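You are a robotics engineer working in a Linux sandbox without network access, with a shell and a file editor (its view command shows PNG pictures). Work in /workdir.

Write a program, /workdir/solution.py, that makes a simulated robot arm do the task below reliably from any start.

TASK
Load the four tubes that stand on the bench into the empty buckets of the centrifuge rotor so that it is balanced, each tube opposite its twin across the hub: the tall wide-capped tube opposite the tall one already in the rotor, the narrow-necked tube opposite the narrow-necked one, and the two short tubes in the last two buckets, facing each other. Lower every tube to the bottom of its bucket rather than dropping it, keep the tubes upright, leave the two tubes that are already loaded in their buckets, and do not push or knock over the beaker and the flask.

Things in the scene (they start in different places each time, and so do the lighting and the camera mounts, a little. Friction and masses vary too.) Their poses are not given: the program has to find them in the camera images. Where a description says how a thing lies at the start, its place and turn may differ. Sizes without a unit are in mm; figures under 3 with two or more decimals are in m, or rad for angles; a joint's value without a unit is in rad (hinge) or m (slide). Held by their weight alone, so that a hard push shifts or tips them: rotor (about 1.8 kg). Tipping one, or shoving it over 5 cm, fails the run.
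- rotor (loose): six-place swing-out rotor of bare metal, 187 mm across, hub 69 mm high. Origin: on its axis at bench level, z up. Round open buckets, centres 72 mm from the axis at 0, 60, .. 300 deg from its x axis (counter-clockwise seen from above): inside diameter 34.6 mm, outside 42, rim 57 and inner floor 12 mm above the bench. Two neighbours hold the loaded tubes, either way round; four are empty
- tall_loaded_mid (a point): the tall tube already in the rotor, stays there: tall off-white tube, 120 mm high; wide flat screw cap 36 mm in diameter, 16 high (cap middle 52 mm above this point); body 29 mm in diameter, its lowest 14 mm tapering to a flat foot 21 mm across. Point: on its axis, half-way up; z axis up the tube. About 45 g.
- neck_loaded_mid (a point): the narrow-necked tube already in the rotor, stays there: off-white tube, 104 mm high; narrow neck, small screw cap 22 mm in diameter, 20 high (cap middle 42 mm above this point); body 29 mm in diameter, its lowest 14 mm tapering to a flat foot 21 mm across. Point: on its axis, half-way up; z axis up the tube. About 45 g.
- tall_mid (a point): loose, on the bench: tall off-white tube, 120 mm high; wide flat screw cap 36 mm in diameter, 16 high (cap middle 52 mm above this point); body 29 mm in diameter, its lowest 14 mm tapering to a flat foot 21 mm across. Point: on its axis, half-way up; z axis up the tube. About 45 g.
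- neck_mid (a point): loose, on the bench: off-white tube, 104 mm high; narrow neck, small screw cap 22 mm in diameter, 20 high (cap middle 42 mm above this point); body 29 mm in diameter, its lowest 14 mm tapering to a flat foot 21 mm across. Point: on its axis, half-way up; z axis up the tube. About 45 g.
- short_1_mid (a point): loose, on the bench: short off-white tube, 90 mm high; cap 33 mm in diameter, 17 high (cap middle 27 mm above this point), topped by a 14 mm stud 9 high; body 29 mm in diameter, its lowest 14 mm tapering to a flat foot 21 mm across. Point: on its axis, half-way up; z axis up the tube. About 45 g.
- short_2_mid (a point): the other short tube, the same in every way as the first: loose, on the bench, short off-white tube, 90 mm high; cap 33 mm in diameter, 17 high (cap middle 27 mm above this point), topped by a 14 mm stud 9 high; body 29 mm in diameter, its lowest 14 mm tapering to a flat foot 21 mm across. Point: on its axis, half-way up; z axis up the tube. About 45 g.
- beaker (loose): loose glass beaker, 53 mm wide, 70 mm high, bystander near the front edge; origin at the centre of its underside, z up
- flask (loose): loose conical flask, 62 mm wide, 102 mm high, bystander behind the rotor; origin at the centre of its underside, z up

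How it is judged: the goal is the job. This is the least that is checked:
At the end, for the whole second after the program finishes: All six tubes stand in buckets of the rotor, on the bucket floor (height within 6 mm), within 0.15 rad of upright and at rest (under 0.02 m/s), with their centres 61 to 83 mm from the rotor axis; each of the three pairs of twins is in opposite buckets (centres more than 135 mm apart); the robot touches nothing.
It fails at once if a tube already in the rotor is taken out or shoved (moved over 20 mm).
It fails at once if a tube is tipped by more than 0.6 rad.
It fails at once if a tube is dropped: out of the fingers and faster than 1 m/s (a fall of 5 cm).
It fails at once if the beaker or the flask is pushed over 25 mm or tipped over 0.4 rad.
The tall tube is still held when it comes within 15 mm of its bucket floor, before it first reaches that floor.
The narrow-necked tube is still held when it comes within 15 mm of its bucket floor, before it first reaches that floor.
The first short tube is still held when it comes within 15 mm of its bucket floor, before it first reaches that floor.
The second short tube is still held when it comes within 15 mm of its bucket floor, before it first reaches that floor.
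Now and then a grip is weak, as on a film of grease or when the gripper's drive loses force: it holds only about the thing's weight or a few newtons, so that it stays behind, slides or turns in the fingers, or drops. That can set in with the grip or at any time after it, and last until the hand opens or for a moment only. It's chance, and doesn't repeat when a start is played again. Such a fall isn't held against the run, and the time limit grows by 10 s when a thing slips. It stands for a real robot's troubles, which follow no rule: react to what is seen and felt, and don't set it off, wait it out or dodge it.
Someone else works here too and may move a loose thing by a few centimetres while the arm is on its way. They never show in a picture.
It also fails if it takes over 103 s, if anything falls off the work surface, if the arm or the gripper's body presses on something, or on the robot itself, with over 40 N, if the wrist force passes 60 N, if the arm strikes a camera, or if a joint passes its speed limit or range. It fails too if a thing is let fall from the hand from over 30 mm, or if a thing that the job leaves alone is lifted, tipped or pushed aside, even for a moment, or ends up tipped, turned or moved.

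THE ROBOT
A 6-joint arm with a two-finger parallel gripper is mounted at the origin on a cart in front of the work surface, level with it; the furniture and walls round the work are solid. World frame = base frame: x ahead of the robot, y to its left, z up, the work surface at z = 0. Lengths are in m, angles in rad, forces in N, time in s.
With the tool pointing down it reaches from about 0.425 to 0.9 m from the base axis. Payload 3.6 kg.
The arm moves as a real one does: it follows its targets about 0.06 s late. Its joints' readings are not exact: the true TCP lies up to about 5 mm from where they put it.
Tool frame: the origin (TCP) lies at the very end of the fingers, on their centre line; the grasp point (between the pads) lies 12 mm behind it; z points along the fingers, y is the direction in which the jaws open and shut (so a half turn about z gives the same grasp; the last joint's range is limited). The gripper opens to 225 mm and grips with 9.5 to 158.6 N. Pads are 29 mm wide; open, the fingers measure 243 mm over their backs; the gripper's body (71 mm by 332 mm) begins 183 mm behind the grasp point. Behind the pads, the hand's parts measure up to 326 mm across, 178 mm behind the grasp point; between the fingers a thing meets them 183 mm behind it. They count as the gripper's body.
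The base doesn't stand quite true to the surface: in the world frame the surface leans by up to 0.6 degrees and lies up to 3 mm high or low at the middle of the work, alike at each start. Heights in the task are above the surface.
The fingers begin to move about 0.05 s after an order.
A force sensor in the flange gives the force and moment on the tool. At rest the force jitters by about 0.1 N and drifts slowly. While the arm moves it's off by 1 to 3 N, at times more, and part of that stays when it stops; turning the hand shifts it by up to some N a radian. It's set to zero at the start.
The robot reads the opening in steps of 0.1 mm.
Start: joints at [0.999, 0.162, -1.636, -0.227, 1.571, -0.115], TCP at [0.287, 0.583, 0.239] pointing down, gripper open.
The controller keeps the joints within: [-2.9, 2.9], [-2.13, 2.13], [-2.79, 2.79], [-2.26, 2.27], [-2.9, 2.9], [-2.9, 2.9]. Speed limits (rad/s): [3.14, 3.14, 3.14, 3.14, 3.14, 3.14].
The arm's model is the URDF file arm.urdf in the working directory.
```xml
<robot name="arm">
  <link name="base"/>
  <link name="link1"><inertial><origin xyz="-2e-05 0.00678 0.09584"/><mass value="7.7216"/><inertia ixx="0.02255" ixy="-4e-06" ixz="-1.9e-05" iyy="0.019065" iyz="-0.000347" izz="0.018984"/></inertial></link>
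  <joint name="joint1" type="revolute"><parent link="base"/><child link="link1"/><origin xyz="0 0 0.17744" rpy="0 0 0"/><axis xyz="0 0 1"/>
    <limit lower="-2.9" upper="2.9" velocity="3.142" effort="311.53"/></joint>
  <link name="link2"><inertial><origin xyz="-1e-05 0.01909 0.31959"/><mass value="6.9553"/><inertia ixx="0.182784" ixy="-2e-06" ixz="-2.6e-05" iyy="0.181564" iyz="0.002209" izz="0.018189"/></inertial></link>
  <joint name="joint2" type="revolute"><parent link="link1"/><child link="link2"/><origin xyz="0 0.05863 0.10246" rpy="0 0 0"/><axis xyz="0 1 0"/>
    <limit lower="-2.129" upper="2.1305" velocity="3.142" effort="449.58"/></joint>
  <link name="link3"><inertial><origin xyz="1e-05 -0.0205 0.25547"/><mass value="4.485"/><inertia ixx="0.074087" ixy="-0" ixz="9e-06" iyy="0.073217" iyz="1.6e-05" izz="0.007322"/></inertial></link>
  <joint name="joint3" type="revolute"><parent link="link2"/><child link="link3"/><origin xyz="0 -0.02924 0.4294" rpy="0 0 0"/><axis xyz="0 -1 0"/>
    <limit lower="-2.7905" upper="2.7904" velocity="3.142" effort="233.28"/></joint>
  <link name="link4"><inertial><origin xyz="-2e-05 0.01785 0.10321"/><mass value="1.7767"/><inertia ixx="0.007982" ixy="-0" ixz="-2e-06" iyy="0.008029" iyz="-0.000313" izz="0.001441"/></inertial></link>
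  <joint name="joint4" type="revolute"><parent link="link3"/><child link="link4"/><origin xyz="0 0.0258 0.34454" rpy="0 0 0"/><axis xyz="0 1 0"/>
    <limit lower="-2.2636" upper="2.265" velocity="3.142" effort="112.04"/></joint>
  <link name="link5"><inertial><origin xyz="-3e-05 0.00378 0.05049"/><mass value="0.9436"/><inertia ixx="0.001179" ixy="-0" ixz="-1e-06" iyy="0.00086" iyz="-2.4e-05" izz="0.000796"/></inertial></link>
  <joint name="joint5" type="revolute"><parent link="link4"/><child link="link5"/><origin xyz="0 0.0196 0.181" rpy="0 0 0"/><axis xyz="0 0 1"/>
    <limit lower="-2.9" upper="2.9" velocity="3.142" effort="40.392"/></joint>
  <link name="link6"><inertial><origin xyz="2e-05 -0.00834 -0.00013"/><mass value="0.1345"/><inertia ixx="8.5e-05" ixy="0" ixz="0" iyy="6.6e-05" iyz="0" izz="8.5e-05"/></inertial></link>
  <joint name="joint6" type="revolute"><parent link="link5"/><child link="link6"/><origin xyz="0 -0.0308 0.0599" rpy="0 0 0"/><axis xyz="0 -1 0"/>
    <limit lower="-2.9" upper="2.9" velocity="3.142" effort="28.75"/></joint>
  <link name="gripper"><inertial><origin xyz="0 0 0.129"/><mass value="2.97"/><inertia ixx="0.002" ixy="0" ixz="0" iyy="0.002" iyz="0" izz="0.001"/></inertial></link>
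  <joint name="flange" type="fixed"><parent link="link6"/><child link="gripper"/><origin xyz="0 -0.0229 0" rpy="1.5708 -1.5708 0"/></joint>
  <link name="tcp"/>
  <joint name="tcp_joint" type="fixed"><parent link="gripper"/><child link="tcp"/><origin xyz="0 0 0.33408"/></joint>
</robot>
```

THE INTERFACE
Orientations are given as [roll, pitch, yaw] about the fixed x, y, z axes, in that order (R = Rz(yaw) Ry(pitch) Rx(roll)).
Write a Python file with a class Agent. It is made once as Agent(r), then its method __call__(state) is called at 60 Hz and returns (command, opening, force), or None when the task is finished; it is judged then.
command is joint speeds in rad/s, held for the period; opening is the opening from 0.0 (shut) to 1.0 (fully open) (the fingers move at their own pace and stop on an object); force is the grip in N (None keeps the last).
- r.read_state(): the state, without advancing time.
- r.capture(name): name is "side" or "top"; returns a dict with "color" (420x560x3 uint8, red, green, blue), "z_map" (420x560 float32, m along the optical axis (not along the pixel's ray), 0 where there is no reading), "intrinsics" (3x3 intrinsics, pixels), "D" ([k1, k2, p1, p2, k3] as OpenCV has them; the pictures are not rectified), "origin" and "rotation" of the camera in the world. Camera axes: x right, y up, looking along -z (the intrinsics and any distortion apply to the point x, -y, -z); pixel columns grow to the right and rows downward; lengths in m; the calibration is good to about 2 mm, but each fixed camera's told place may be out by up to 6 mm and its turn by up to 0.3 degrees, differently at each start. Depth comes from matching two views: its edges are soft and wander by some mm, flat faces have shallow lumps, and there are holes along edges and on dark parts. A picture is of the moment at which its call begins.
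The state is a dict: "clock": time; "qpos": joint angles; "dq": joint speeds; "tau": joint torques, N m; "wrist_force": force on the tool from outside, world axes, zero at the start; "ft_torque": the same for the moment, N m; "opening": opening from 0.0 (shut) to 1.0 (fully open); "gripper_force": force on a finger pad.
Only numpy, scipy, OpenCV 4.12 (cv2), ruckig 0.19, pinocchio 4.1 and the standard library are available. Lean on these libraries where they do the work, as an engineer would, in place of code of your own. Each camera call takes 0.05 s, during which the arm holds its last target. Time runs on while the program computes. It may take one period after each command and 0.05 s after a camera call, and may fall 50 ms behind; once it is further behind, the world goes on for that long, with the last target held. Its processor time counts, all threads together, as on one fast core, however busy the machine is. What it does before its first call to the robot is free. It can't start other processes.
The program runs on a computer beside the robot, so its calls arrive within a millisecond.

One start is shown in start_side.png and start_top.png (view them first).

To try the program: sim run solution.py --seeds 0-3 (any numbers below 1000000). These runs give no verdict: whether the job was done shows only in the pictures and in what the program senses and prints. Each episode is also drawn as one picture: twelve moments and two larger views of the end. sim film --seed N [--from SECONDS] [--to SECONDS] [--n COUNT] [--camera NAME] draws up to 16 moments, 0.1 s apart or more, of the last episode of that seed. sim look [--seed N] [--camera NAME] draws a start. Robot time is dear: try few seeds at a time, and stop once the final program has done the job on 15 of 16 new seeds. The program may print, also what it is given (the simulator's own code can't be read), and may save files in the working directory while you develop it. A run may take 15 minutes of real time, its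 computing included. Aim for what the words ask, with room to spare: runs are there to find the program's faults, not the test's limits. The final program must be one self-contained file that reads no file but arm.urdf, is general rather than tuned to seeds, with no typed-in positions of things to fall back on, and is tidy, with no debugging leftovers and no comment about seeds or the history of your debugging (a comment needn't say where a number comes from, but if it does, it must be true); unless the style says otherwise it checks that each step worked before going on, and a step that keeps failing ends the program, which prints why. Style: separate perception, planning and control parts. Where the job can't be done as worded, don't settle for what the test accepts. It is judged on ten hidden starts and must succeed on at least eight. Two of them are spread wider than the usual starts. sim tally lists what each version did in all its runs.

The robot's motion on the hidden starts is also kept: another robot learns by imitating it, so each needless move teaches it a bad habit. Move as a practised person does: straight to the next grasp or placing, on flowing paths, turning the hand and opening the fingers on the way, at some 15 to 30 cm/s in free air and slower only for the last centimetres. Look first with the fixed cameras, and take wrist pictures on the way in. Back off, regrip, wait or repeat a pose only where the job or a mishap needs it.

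```bash
cd /workdir && ls -la && cat arm.urdf && sim --help; nproc; python3 -c "import sys; print(sys.version)"; pip list 2>/dev/null
```

View /workdir/start_side.png

View /workdir/start_top.png

```text
total 680
drwxr-xr-x  3 agent agent   4096 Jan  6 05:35 .
drwxr-xr-x 23 root  root    4096 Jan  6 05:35 ..
-rw-r--r--  1 agent agent   3061 Jan  1  1970 arm.urdf
drwxr-xr-x  2 agent agent   4096 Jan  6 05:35 pics
-rw-r--r--  1 agent agent 372363 Jan  1  1970 start_side.png
-rw-r--r--  1 agent agent 306536 Jan  1  1970 start_top.png
<robot name="arm">
  <link name="base"/>
  <link name="link1"><inertial><origin xyz="-2e-05 0.00678 0.09584"/><mass value="7.7216"/><inertia ixx="0.02255" ixy="-4e-06" ixz="-1.9e-05" iyy="0.019065" iyz="-0.000347" izz="0.018984"/></inertial></link>
  <joint name="joint1" type="revolute"><parent link="base"/><child link="link1"/><origin xyz="0 0 0.17744" rpy="0 0 0"/><axis xyz="0 0 1"/>
    <limit lower="-2.9" upper="2.9" velocity="3.142" effort="311.53"/></joint>
  <link name="link2"><inertial><origin xyz="-1e-05 0.01909 0.31959"/><mass value="6.9553"/><inertia ixx="0.182784" ixy="-2e-06" ixz="-2.6e-05" iyy="0.181564" iyz="0.002209" izz="0.018189"/></inertial></link>
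  <joint name="joint2" type="revolute"><parent link="link1"/><child link="link2"/><origin xyz="0 0.05863 0.10246" rpy="0 0 0"/><axis xyz="0 1 0"/>
    <limit lower="-2.129" upper="2.1305" velocity="3.142" effort="449.58"/></joint>
  <link name="link3"><inertial><origin xyz="1e-05 -0.0205 0.25547"/><mass value="4.485"/><inertia ixx="0.074087" ixy="-0" ixz="9e-06" iyy="0.073217" iyz="1.6e-05" izz="0.007322"/></inertial></link>
  <joint name="joint3" type="revolute"><parent link="link2"/><child link="link3"/><origin xyz="0 -0.02924 0.4294" rpy="0 0 0"/><axis xyz="0 -1 0"/>
    <limit lower="-2.7905" upper="2.7904" velocity="3.142" effort="233.28"/></joint>
  <link name="link4"><inertial><origin xyz="-2e-05 0.01785 0.10321"/><mass value="1.7767"/><inertia ixx="0.007982" ixy="-0" ixz="-2e-06" iyy="0.008029" iyz="-0.000313" izz="0.001441"/></inertial></link>
  <joint name="joint4" type="revolute"><parent link="link3"/><child link="link4"/><origin xyz="0 0.0258 0.34454" rpy="0 0 0"/><axis xyz="0 1 0"/>
    <limit lower="-2.2636" upper="2.265" velocity="3.142" effort="112.04"/></joint>
  <link name="link5"><inertial><origin xyz="-3e-05 0.00378 0.05049"/><mass value="0.9436"/><inertia ixx="0.001179" ixy="-0" ixz="-1e-06" iyy="0.00086" iyz="-2.4e-05" izz="0.000796"/></inertial></link>
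  <joint name="joint5" type="revolute"><parent link="link4"/><child link="link5"/><origin xyz="0 0.0196 0.181" rpy="0 0 0"/><axis xyz="0 0 1"/>
    <limit lower="-2.9" upper="2.9" velocity="3.142" effort="40.392"/></joint>
  <link name="link6"><inertial><origin xyz="2e-05 -0.00834 -0.00013"/><mass value="0.1345"/><inertia ixx="8.5e-05" ixy="0" ixz="0" iyy="6.6e-05" iyz="0" izz="8.5e-05"/></inertial></link>
  <joint name="joint6" type="revolute"><parent link="link5"/><child link="link6"/><origin xyz="0 -0.0308 0.0599" rpy="0 0 0"/><axis xyz="0 -1 0"/>
    <limit lower="-2.9" upper="2.9" velocity="3.142" effort="28.75"/></joint>
  <link name="gripper"><inertial><origin xyz="0 0 0.129"/><mass value="2.97"/><inertia ixx="0.002" ixy="0" ixz="0" iyy="0.002" iyz="0" izz="0.001"/></inertial></link>
  <joint name="flange" type="fixed"><parent link="link6"/><child link="gripper"/><origin xyz="0 -0.0229 0" rpy="1.5708 -1.5708 0"/></joint>
  <link name="tcp"/>
  <joint name="tcp_joint" type="fixed"><parent link="gripper"/><child link="tcp"/><origin xyz="0 0 0.33408"/></joint>
</robot>usage: sim [-h] {run,look,film,tally} ...

positional arguments:
  {run,look,film,tally}

options:
  -h, --help            show this help message and exit
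4
3.13.15 (main, Aug  5 2026, 12:25:43) [GCC 15.3.0]
```

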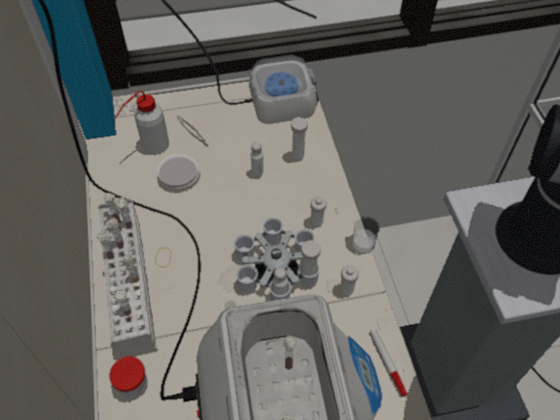

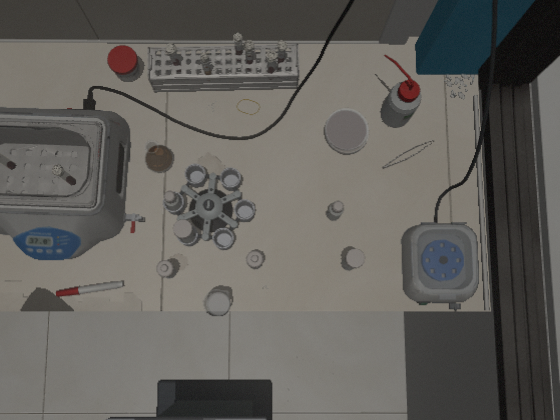

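```bash
cd /workdir && sim run --help; sim look --help; sim film --help; sim tally; ls pics; python3 -c "
import numpy, scipy, cv2, ruckig, pinocchio; print(numpy.__version__, scipy.__version__, cv2.__version__, pinocchio.__version__)
try:
  import matplotlib; print('mpl')
except Exception as e: print(e)"
```

```text
usage: sim run [-h] [--seeds SEEDS] [--film] program

positional arguments:
  program

options:
  -h, --help     show this help message and exit
  --seeds SEEDS
  --film
usage: sim look [-h] [--seed SEED] [--camera CAMERA]

options:
  -h, --help       show this help message and exit
  --seed SEED
  --camera CAMERA
usage: sim film [-h] [--seed SEED] [--from START] [--to STOP] [--n N]
                [--camera CAMERA]

options:
  -h, --help       show this help message and exit
  --seed SEED
  --from START
  --to STOP
  --n N
  --camera CAMERA
no runs yet
2.3.5 1.16.1 4.12.0 4.1.0
No module named 'matplotlib'
```

```bash
cd /workdir && mkdir -p dev data && cat > dev/grab.py <<'E'
import numpy as np, pickle, os, time
class Agent:
    def __init__(s, r):
        s.r=r
    def __call__(s, st):
        d={'state':st}
        for n in ('top','side'):
            d[n]=[s.r.capture(n) for _ in range(3)]
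        print(st, s.r.read_state()['clock'])
        i=0
        while os.path.exists(f'data/cap{i}.pkl'): i+=1
        pickle.dump(d,open(f'data/cap{i}.pkl','wb'))
        print('saved',i)
        return None
E
sim run dev/grab.py --seeds 0-7; ls data pics
```

```text
seed 0: ran (1.6 s)
  peaks (forces smoothed over 0.04 s; joint_speed as a share of its limit): {'wrist_N': 0.26, 'joint_speed': 0.0}
  printed:
    {'clock': 0.0, 'qpos': array([ 0.99869009,  0.16183794, -1.63629249, -0.22642145,  1.57079593,
           -0.11532121]), 'dq': array([ 0.0004231 , -0.00029008, -0.00065973, -0.00061538, -0.00060731,
            0.00019355]), 'tau': array([ 2.11594707e-01, -5.07203366e+01,  4.08029831e+01, -1.11305989e+01,
            1.96176094e-02,  2.63008731e-02]), 'wrist_force': array([0., 0., 0.]), 'ft_torque': array([-3.40108678e-05, -4.78543776e-04,  2.89476107e-04]), 'gripper_force': 0.0, 'opening': 1.0000311304811884} 0.3
    saved 3
seed 1: ran (1.6 s)
  peaks (forces smoothed over 0.04 s; joint_speed as a share of its limit): {'wrist_N': 0.26, 'joint_speed': 0.0}
  printed:
    {'clock': 0.0, 'qpos': array([ 0.99869988,  0.16184691, -1.63630614, -0.22643119,  1.5707987 ,
           -0.11529532]), 'dq': array([-2.40096796e-05,  2.51004967e-05, -5.64363698e-04, -3.73192635e-04,
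            6.36865314e-04,  7.57709196e-04]), 'tau': array([  0.22586441, -50.8066254 ,  40.83555148, -11.1208266 ,
             0.09233286,   0.06125775]), 'wrist_force': array([0., 0., 0.]), 'ft_torque': array([0.00554659, 0.00369752, 0.00209002]), 'gripper_force': 0.0, 'opening': 1.0000311304811884} 0.3
    saved 0
seed 2: ran (1.6 s)
  peaks (forces smoothed over 0.04 s; joint_speed as a share of its limit): {'wrist_N': 0.26, 'joint_speed': 0.0}
  printed:
    {'clock': 0.0, 'qpos': array([ 0.99871305,  0.16184725, -1.63629984, -0.22642236,  1.57078805,
           -0.11528747]), 'dq': array([-0.00010464, -0.00037858,  0.00039892, -0.000113  ,  0.00032358,
           -0.00028187]), 'tau': array([ 2.11831100e-01, -5.08646297e+01,  4.08004115e+01, -1.11319107e+01,
            2.55885070e-02, -4.74209628e-02]), 'wrist_force': array([0., 0., 0.]), 'ft_torque': array([-8.51465182e-05,  8.05798998e-04,  6.07647748e-04]), 'gripper_force': 0.0, 'opening': 1.0000311304811884} 0.3
    saved 1
seed 3: ran (1.6 s)
  peaks (forces smoothed over 0.04 s; joint_speed as a share of its limit): {'wrist_N': 0.26, 'joint_speed': 0.0}
  printed:
    {'clock': 0.0, 'qpos': array([ 0.99870356,  0.16184548, -1.63630962, -0.22642348,  1.57081187,
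           -0.11530048]), 'dq': array([-2.11117677e-04,  2.34173853e-04,  5.85185403e-05,  1.57036279e-05,
           -1.95926031e-04, -1.30031877e-04]), 'tau': array([ 1.56755837e-01, -5.09620827e+01,  4.07855869e+01, -1.10580858e+01,
            5.66404301e-02, -9.45712332e-03]), 'wrist_force': array([0., 0., 0.]), 'ft_torque': array([-0.00436653,  0.00068392,  0.00332871]), 'gripper_force': 0.0, 'opening': 1.0000311304811884} 0.3
    saved 2
seed 4: ran (1.6 s)
  peaks (forces smoothed over 0.04 s; joint_speed as a share of its limit): {'wrist_N': 0.26, 'joint_speed': 0.0}
  printed:
    {'clock': 0.0, 'qpos': array([ 0.99870218,  0.16184732, -1.63630261, -0.22641563,  1.57080074,
           -0.11530115]), 'dq': array([ 2.91199848e-05,  6.42300901e-05, -1.96145948e-04, -6.34888779e-04,
           -3.66618387e-04,  3.47353649e-04]), 'tau': array([ 2.00355225e-01, -5.09156861e+01,  4.07852921e+01, -1.11058156e+01,
           -3.32603069e-02, -3.60296414e-02]), 'wrist_force': array([0., 0., 0.]), 'ft_torque': array([ 0.00077459, -0.00144874,  0.00677938]), 'gripper_force': 0.0, 'opening': 1.0000311304811884} 0.3
    saved 5
seed 5: ran (1.6 s)
  peaks (forces smoothed over 0.04 s; joint_speed as a share of its limit): {'wrist_N': 0.26, 'joint_speed': 0.0}
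  printed:
    {'clock': 0.0, 'qpos': array([ 0.9987043 ,  0.16183695, -1.63630515, -0.2264384 ,  1.5708026 ,
           -0.11531344]), 'dq': array([ 0.00027548,  0.00059349, -0.00032746, -0.00092336,  0.00013107,
            0.00018339]), 'tau': array([ 2.06864130e-01, -5.10362900e+01,  4.07193825e+01, -1.10754862e+01,
           -5.09216040e-02,  3.06150521e-02]), 'wrist_force': array([0., 0., 0.]), 'ft_torque': array([-0.00652441, -0.00229471, -0.00055662]), 'gripper_force': 0.0, 'opening': 1.0000311304811884} 0.3
    saved 4
seed 6: ran (1.6 s)
  peaks (forces smoothed over 0.04 s; joint_speed as a share of its limit): {'wrist_N': 0.26, 'joint_speed': 0.0}
  printed:
    {'clock': 0.0, 'qpos': array([ 0.99868921,  0.16183534, -1.6363055 , -0.22642767,  1.5707848 ,
           -0.11528916]), 'dq': array([-2.49745276e-04,  4.68572152e-04,  3.53929629e-05, -6.85940127e-04,
           -2.75334908e-04,  3.95589902e-04]), 'tau': array([ 1.79893226e-01, -5.09226313e+01,  4.07960577e+01, -1.10441495e+01,
            8.85647959e-02,  2.94041168e-02]), 'wrist_force': array([0., 0., 0.]), 'ft_torque': array([ 0.00080698, -0.00436624,  0.00301068]), 'gripper_force': 0.0, 'opening': 1.0000311304811884} 0.3
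    saved 6
seed 7: ran (1.6 s)
  peaks (forces smoothed over 0.04 s; joint_speed as a share of its limit): {'wrist_N': 0.26, 'joint_speed': 0.0}
  printed:
    {'clock': 0.0, 'qpos': array([ 0.9986928 ,  0.16184766, -1.63630759, -0.22644216,  1.57080082,
           -0.11531027]), 'dq': array([-1.58042550e-04, -6.44520152e-05,  2.19227846e-05, -2.88054895e-04,
            4.67927211e-04, -1.80184958e-04]), 'tau': array([ 1.98646567e-01, -5.08484407e+01,  4.07427219e+01, -1.09813944e+01,
           -2.48326865e-02, -9.15325934e-02]), 'wrist_force': array([0., 0., 0.]), 'ft_torque': array([ 0.00514528, -0.00179343, -0.00475066]), 'gripper_force': 0.0, 'opening': 1.0000311304811884} 0.3
    saved 7
8 run
data:
cap0.pkl
cap1.pkl
cap2.pkl
cap3.pkl
cap4.pkl
cap5.pkl
cap6.pkl
cap7.pkl

pics:
```

```bash
cd /workdir && cat > dev/v1.py <<'E'
import numpy as np, pickle, cv2
np.set_printoptions(precision=4,suppress=True)
for n in ('top','side'):
    ims=[]
    for i in range(8):
        d=pickle.load(open(f'data/cap{i}.pkl','rb'))
        c=d[n][0]
        if i<3: print(n,c['intrinsics'],c['D'],c['origin'],c['rotation'])
        ims.append(c['color'][...,::-1])
    ims.append(ims[0]*0)
    cv2.imwrite(f'pics/all_{n}.png',np.vstack([np.hstack(ims[k*3:k*3+3]) for k in range(3)]))
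E
python3 dev/v1.py
```

View /workdir/pics/all_top.png

View /workdir/pics/all_side.png

```text
top [[671.7013   0.     267.9825]
 [  0.     671.7013 213.6817]
 [  0.       0.       1.    ]] [0.0205 0.     0.     0.     0.    ] [ 0.3192 -0.1435  1.367 ] [ 0.1438 -0.0113 -1.5899]
top [[671.7013   0.     267.9825]
 [  0.     671.7013 213.6817]
 [  0.       0.       1.    ]] [0.0205 0.     0.     0.     0.    ] [ 0.3054 -0.1508  1.3959] [ 0.1638  0.0002 -1.5999]
top [[671.7013   0.     267.9825]
 [  0.     671.7013 213.6817]
 [  0.       0.       1.    ]] [0.0205 0.     0.     0.     0.    ] [ 0.3207 -0.1513  1.3909] [ 0.1509 -0.0028 -1.5832]
side [[622.7846   0.     287.1752]
 [  0.     622.7846 197.8923]
 [  0.       0.       1.    ]] [0.0671 0.     0.     0.     0.    ] [0.7112 0.5935 1.1655] [0.6279 0.0069 2.887 ]
side [[622.7846   0.     287.1752]
 [  0.     622.7846 197.8923]
 [  0.       0.       1.    ]] [0.0671 0.     0.     0.     0.    ] [0.7163 0.5884 1.1606] [0.6103 0.0167 2.8889]
side [[622.7846   0.     287.1752]
 [  0.     622.7846 197.8923]
 [  0.       0.       1.    ]] [0.0671 0.     0.     0.     0.    ] [0.6933 0.586  1.1574] [ 0.6062 -0.0117  2.9443]
```

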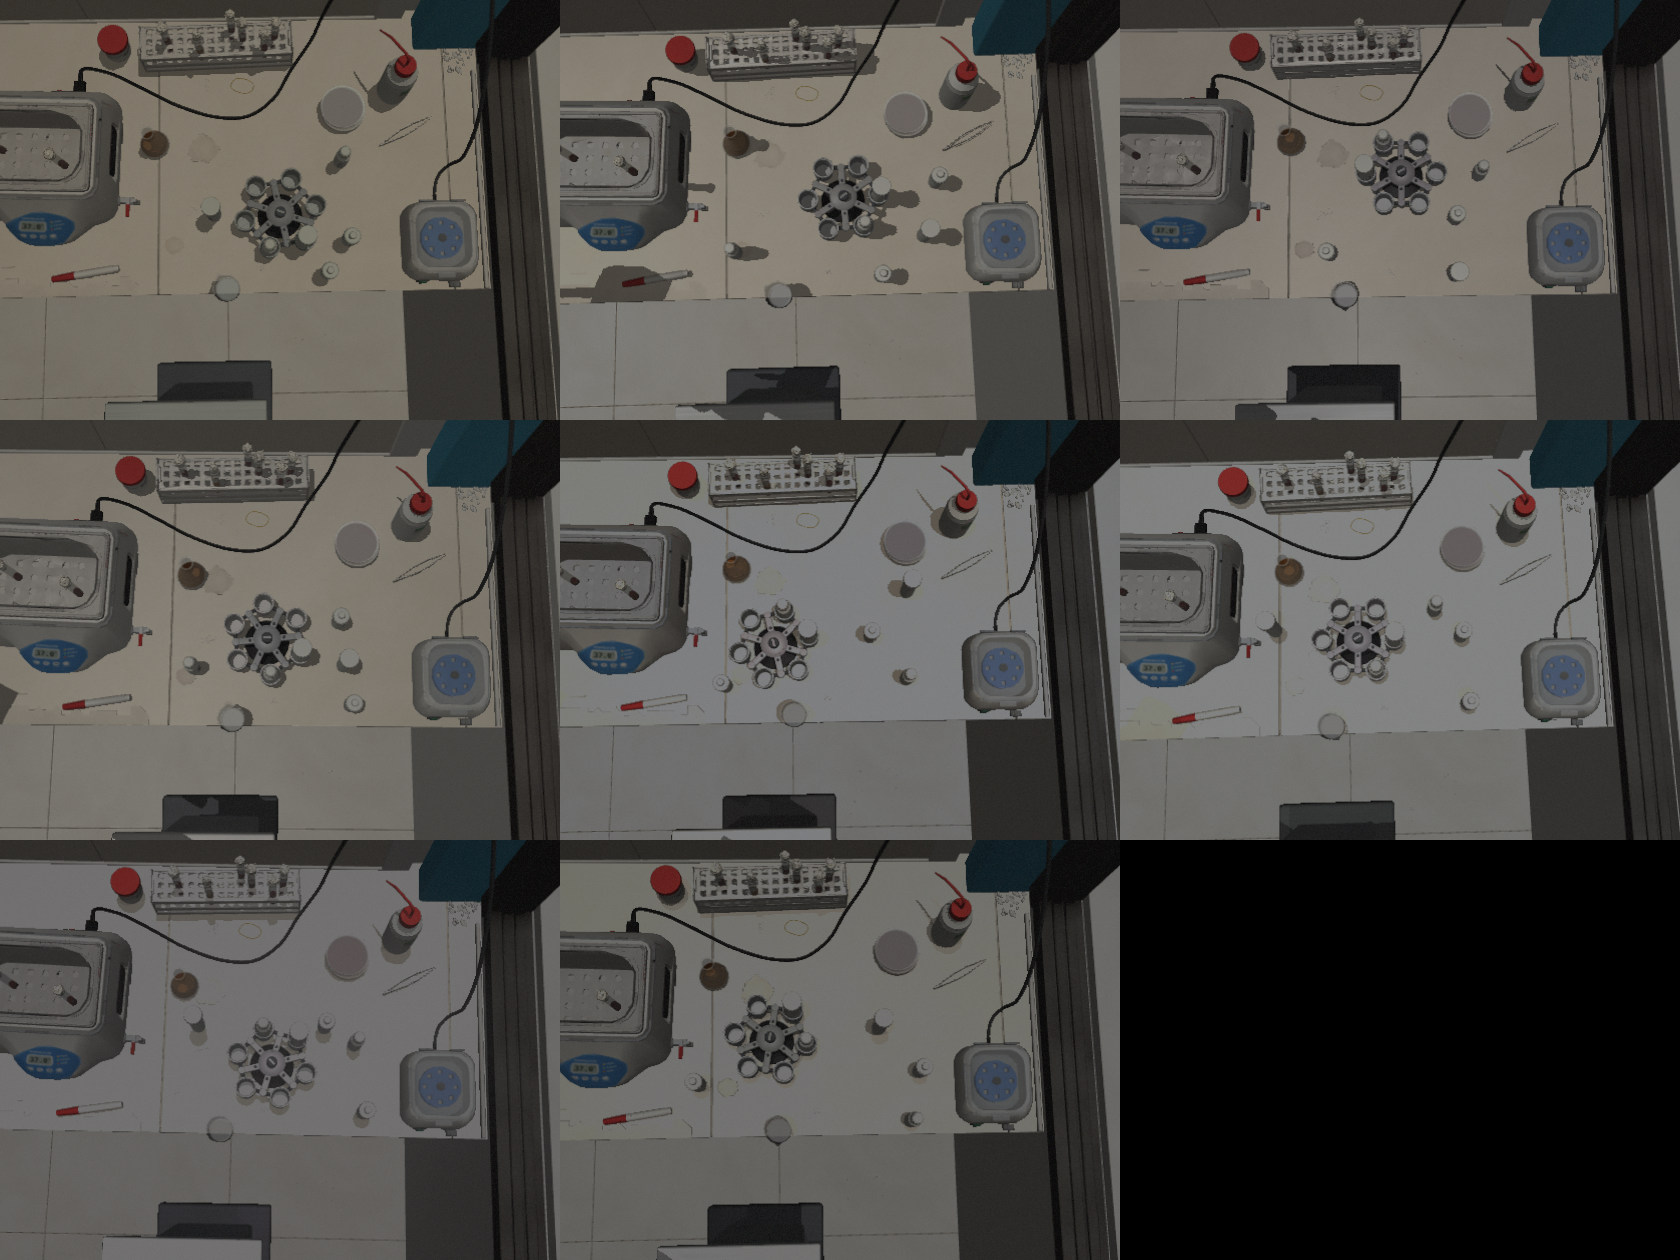

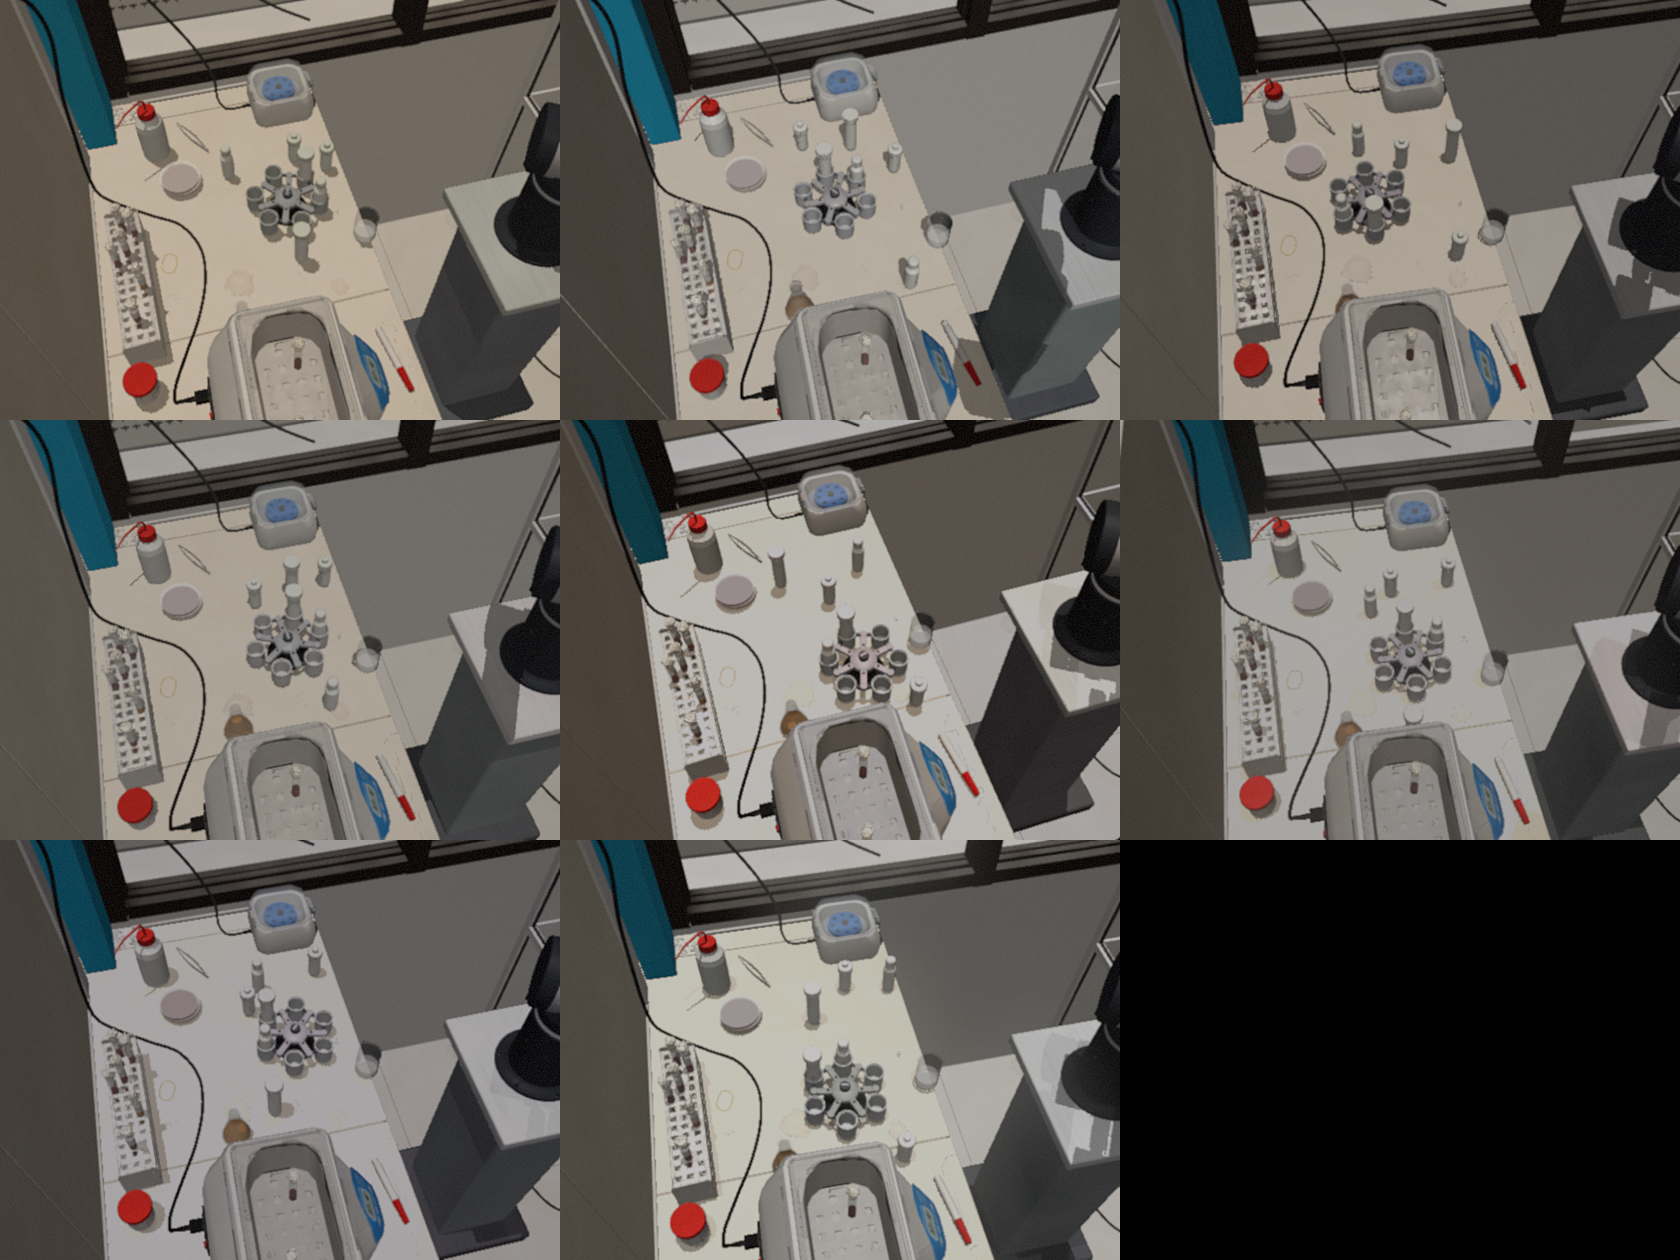

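```bash
cd /workdir && cat > dev/util.py <<'E'
import numpy as np, pickle, cv2
from scipy.spatial.transform import Rotation as Rot
np.set_printoptions(precision=4,suppress=True,linewidth=160)
def load(i): return pickle.load(open(f'/workdir/data/cap{i}.pkl','rb'))
def cloud(c):
    h,w=c['z_map'].shape
    u,v=np.meshgrid(np.arange(w),np.arange(h))
    n=cv2.undistortPoints(np.stack([u,v],-1).reshape(-1,1,2).astype(np.float64),c['intrinsics'],np.array(c['D'])).reshape(h,w,2)
    z=c['z_map']
    p=np.stack([n[...,0]*z,-n[...,1]*z,-z],-1)
    R=Rot.from_euler('xyz',c['rotation']).as_matrix()
    P=p@R.T+c['origin']
    P[z==0]=np.nan
    return P
def hcol(z,lo=-0.01,hi=0.14):
    im=cv2.applyColorMap((np.clip((np.nan_to_num(z)-lo)/(hi-lo),0,1)*255).astype(np.uint8),cv2.COLORMAP_TURBO)
    im[np.isnan(z)]=0
    return im
E
cat > dev/v2.py <<'E'
from util import *
d=load(0)
rows=[]
for n,(x0,y0) in (('top',(180,130)),('side',(200,110))):
    c=d[n][0];P=cloud(c)
    P2=cloud(d[n][1])
    print(np.nanstd((P-P2)[y0:y0+180,x0:x0+200,2]), np.nanmedian(np.abs((P-P2)[y0:y0+180,x0:x0+200,2])), np.std(c['color'].astype(float)-d[n][1]['color']))
    a=cv2.resize(cv2.convertScaleAbs(c['color'][y0:y0+180,x0:x0+200,::-1],alpha=1.5 if n=='top' else 1.1),None,fx=4,fy=4,interpolation=cv2.INTER_NEAREST)
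    b=cv2.resize(hcol(P[y0:y0+180,x0:x0+200,2]),None,fx=4,fy=4,interpolation=cv2.INTER_NEAREST)
    rows.append(np.hstack([a,b]))
cv2.imwrite('/workdir/pics/a.png',np.vstack(rows))
cv2.imwrite('/workdir/pics/b.png',np.vstack([np.hstack([hcol(cloud(d[n][0])[...,2],lo,hi) for n in ('top','side')]) for lo,hi in ((-0.012,0.012),(-0.01,0.45))]))
E
python3 dev/v2.py
```

View /workdir/pics/a.png

View /workdir/pics/b.png

```text
0.005966270442144745 0.0031892931838690686 1.8066181020421106
0.005954577940116189 0.0029428488409112274 2.851614426187502
```

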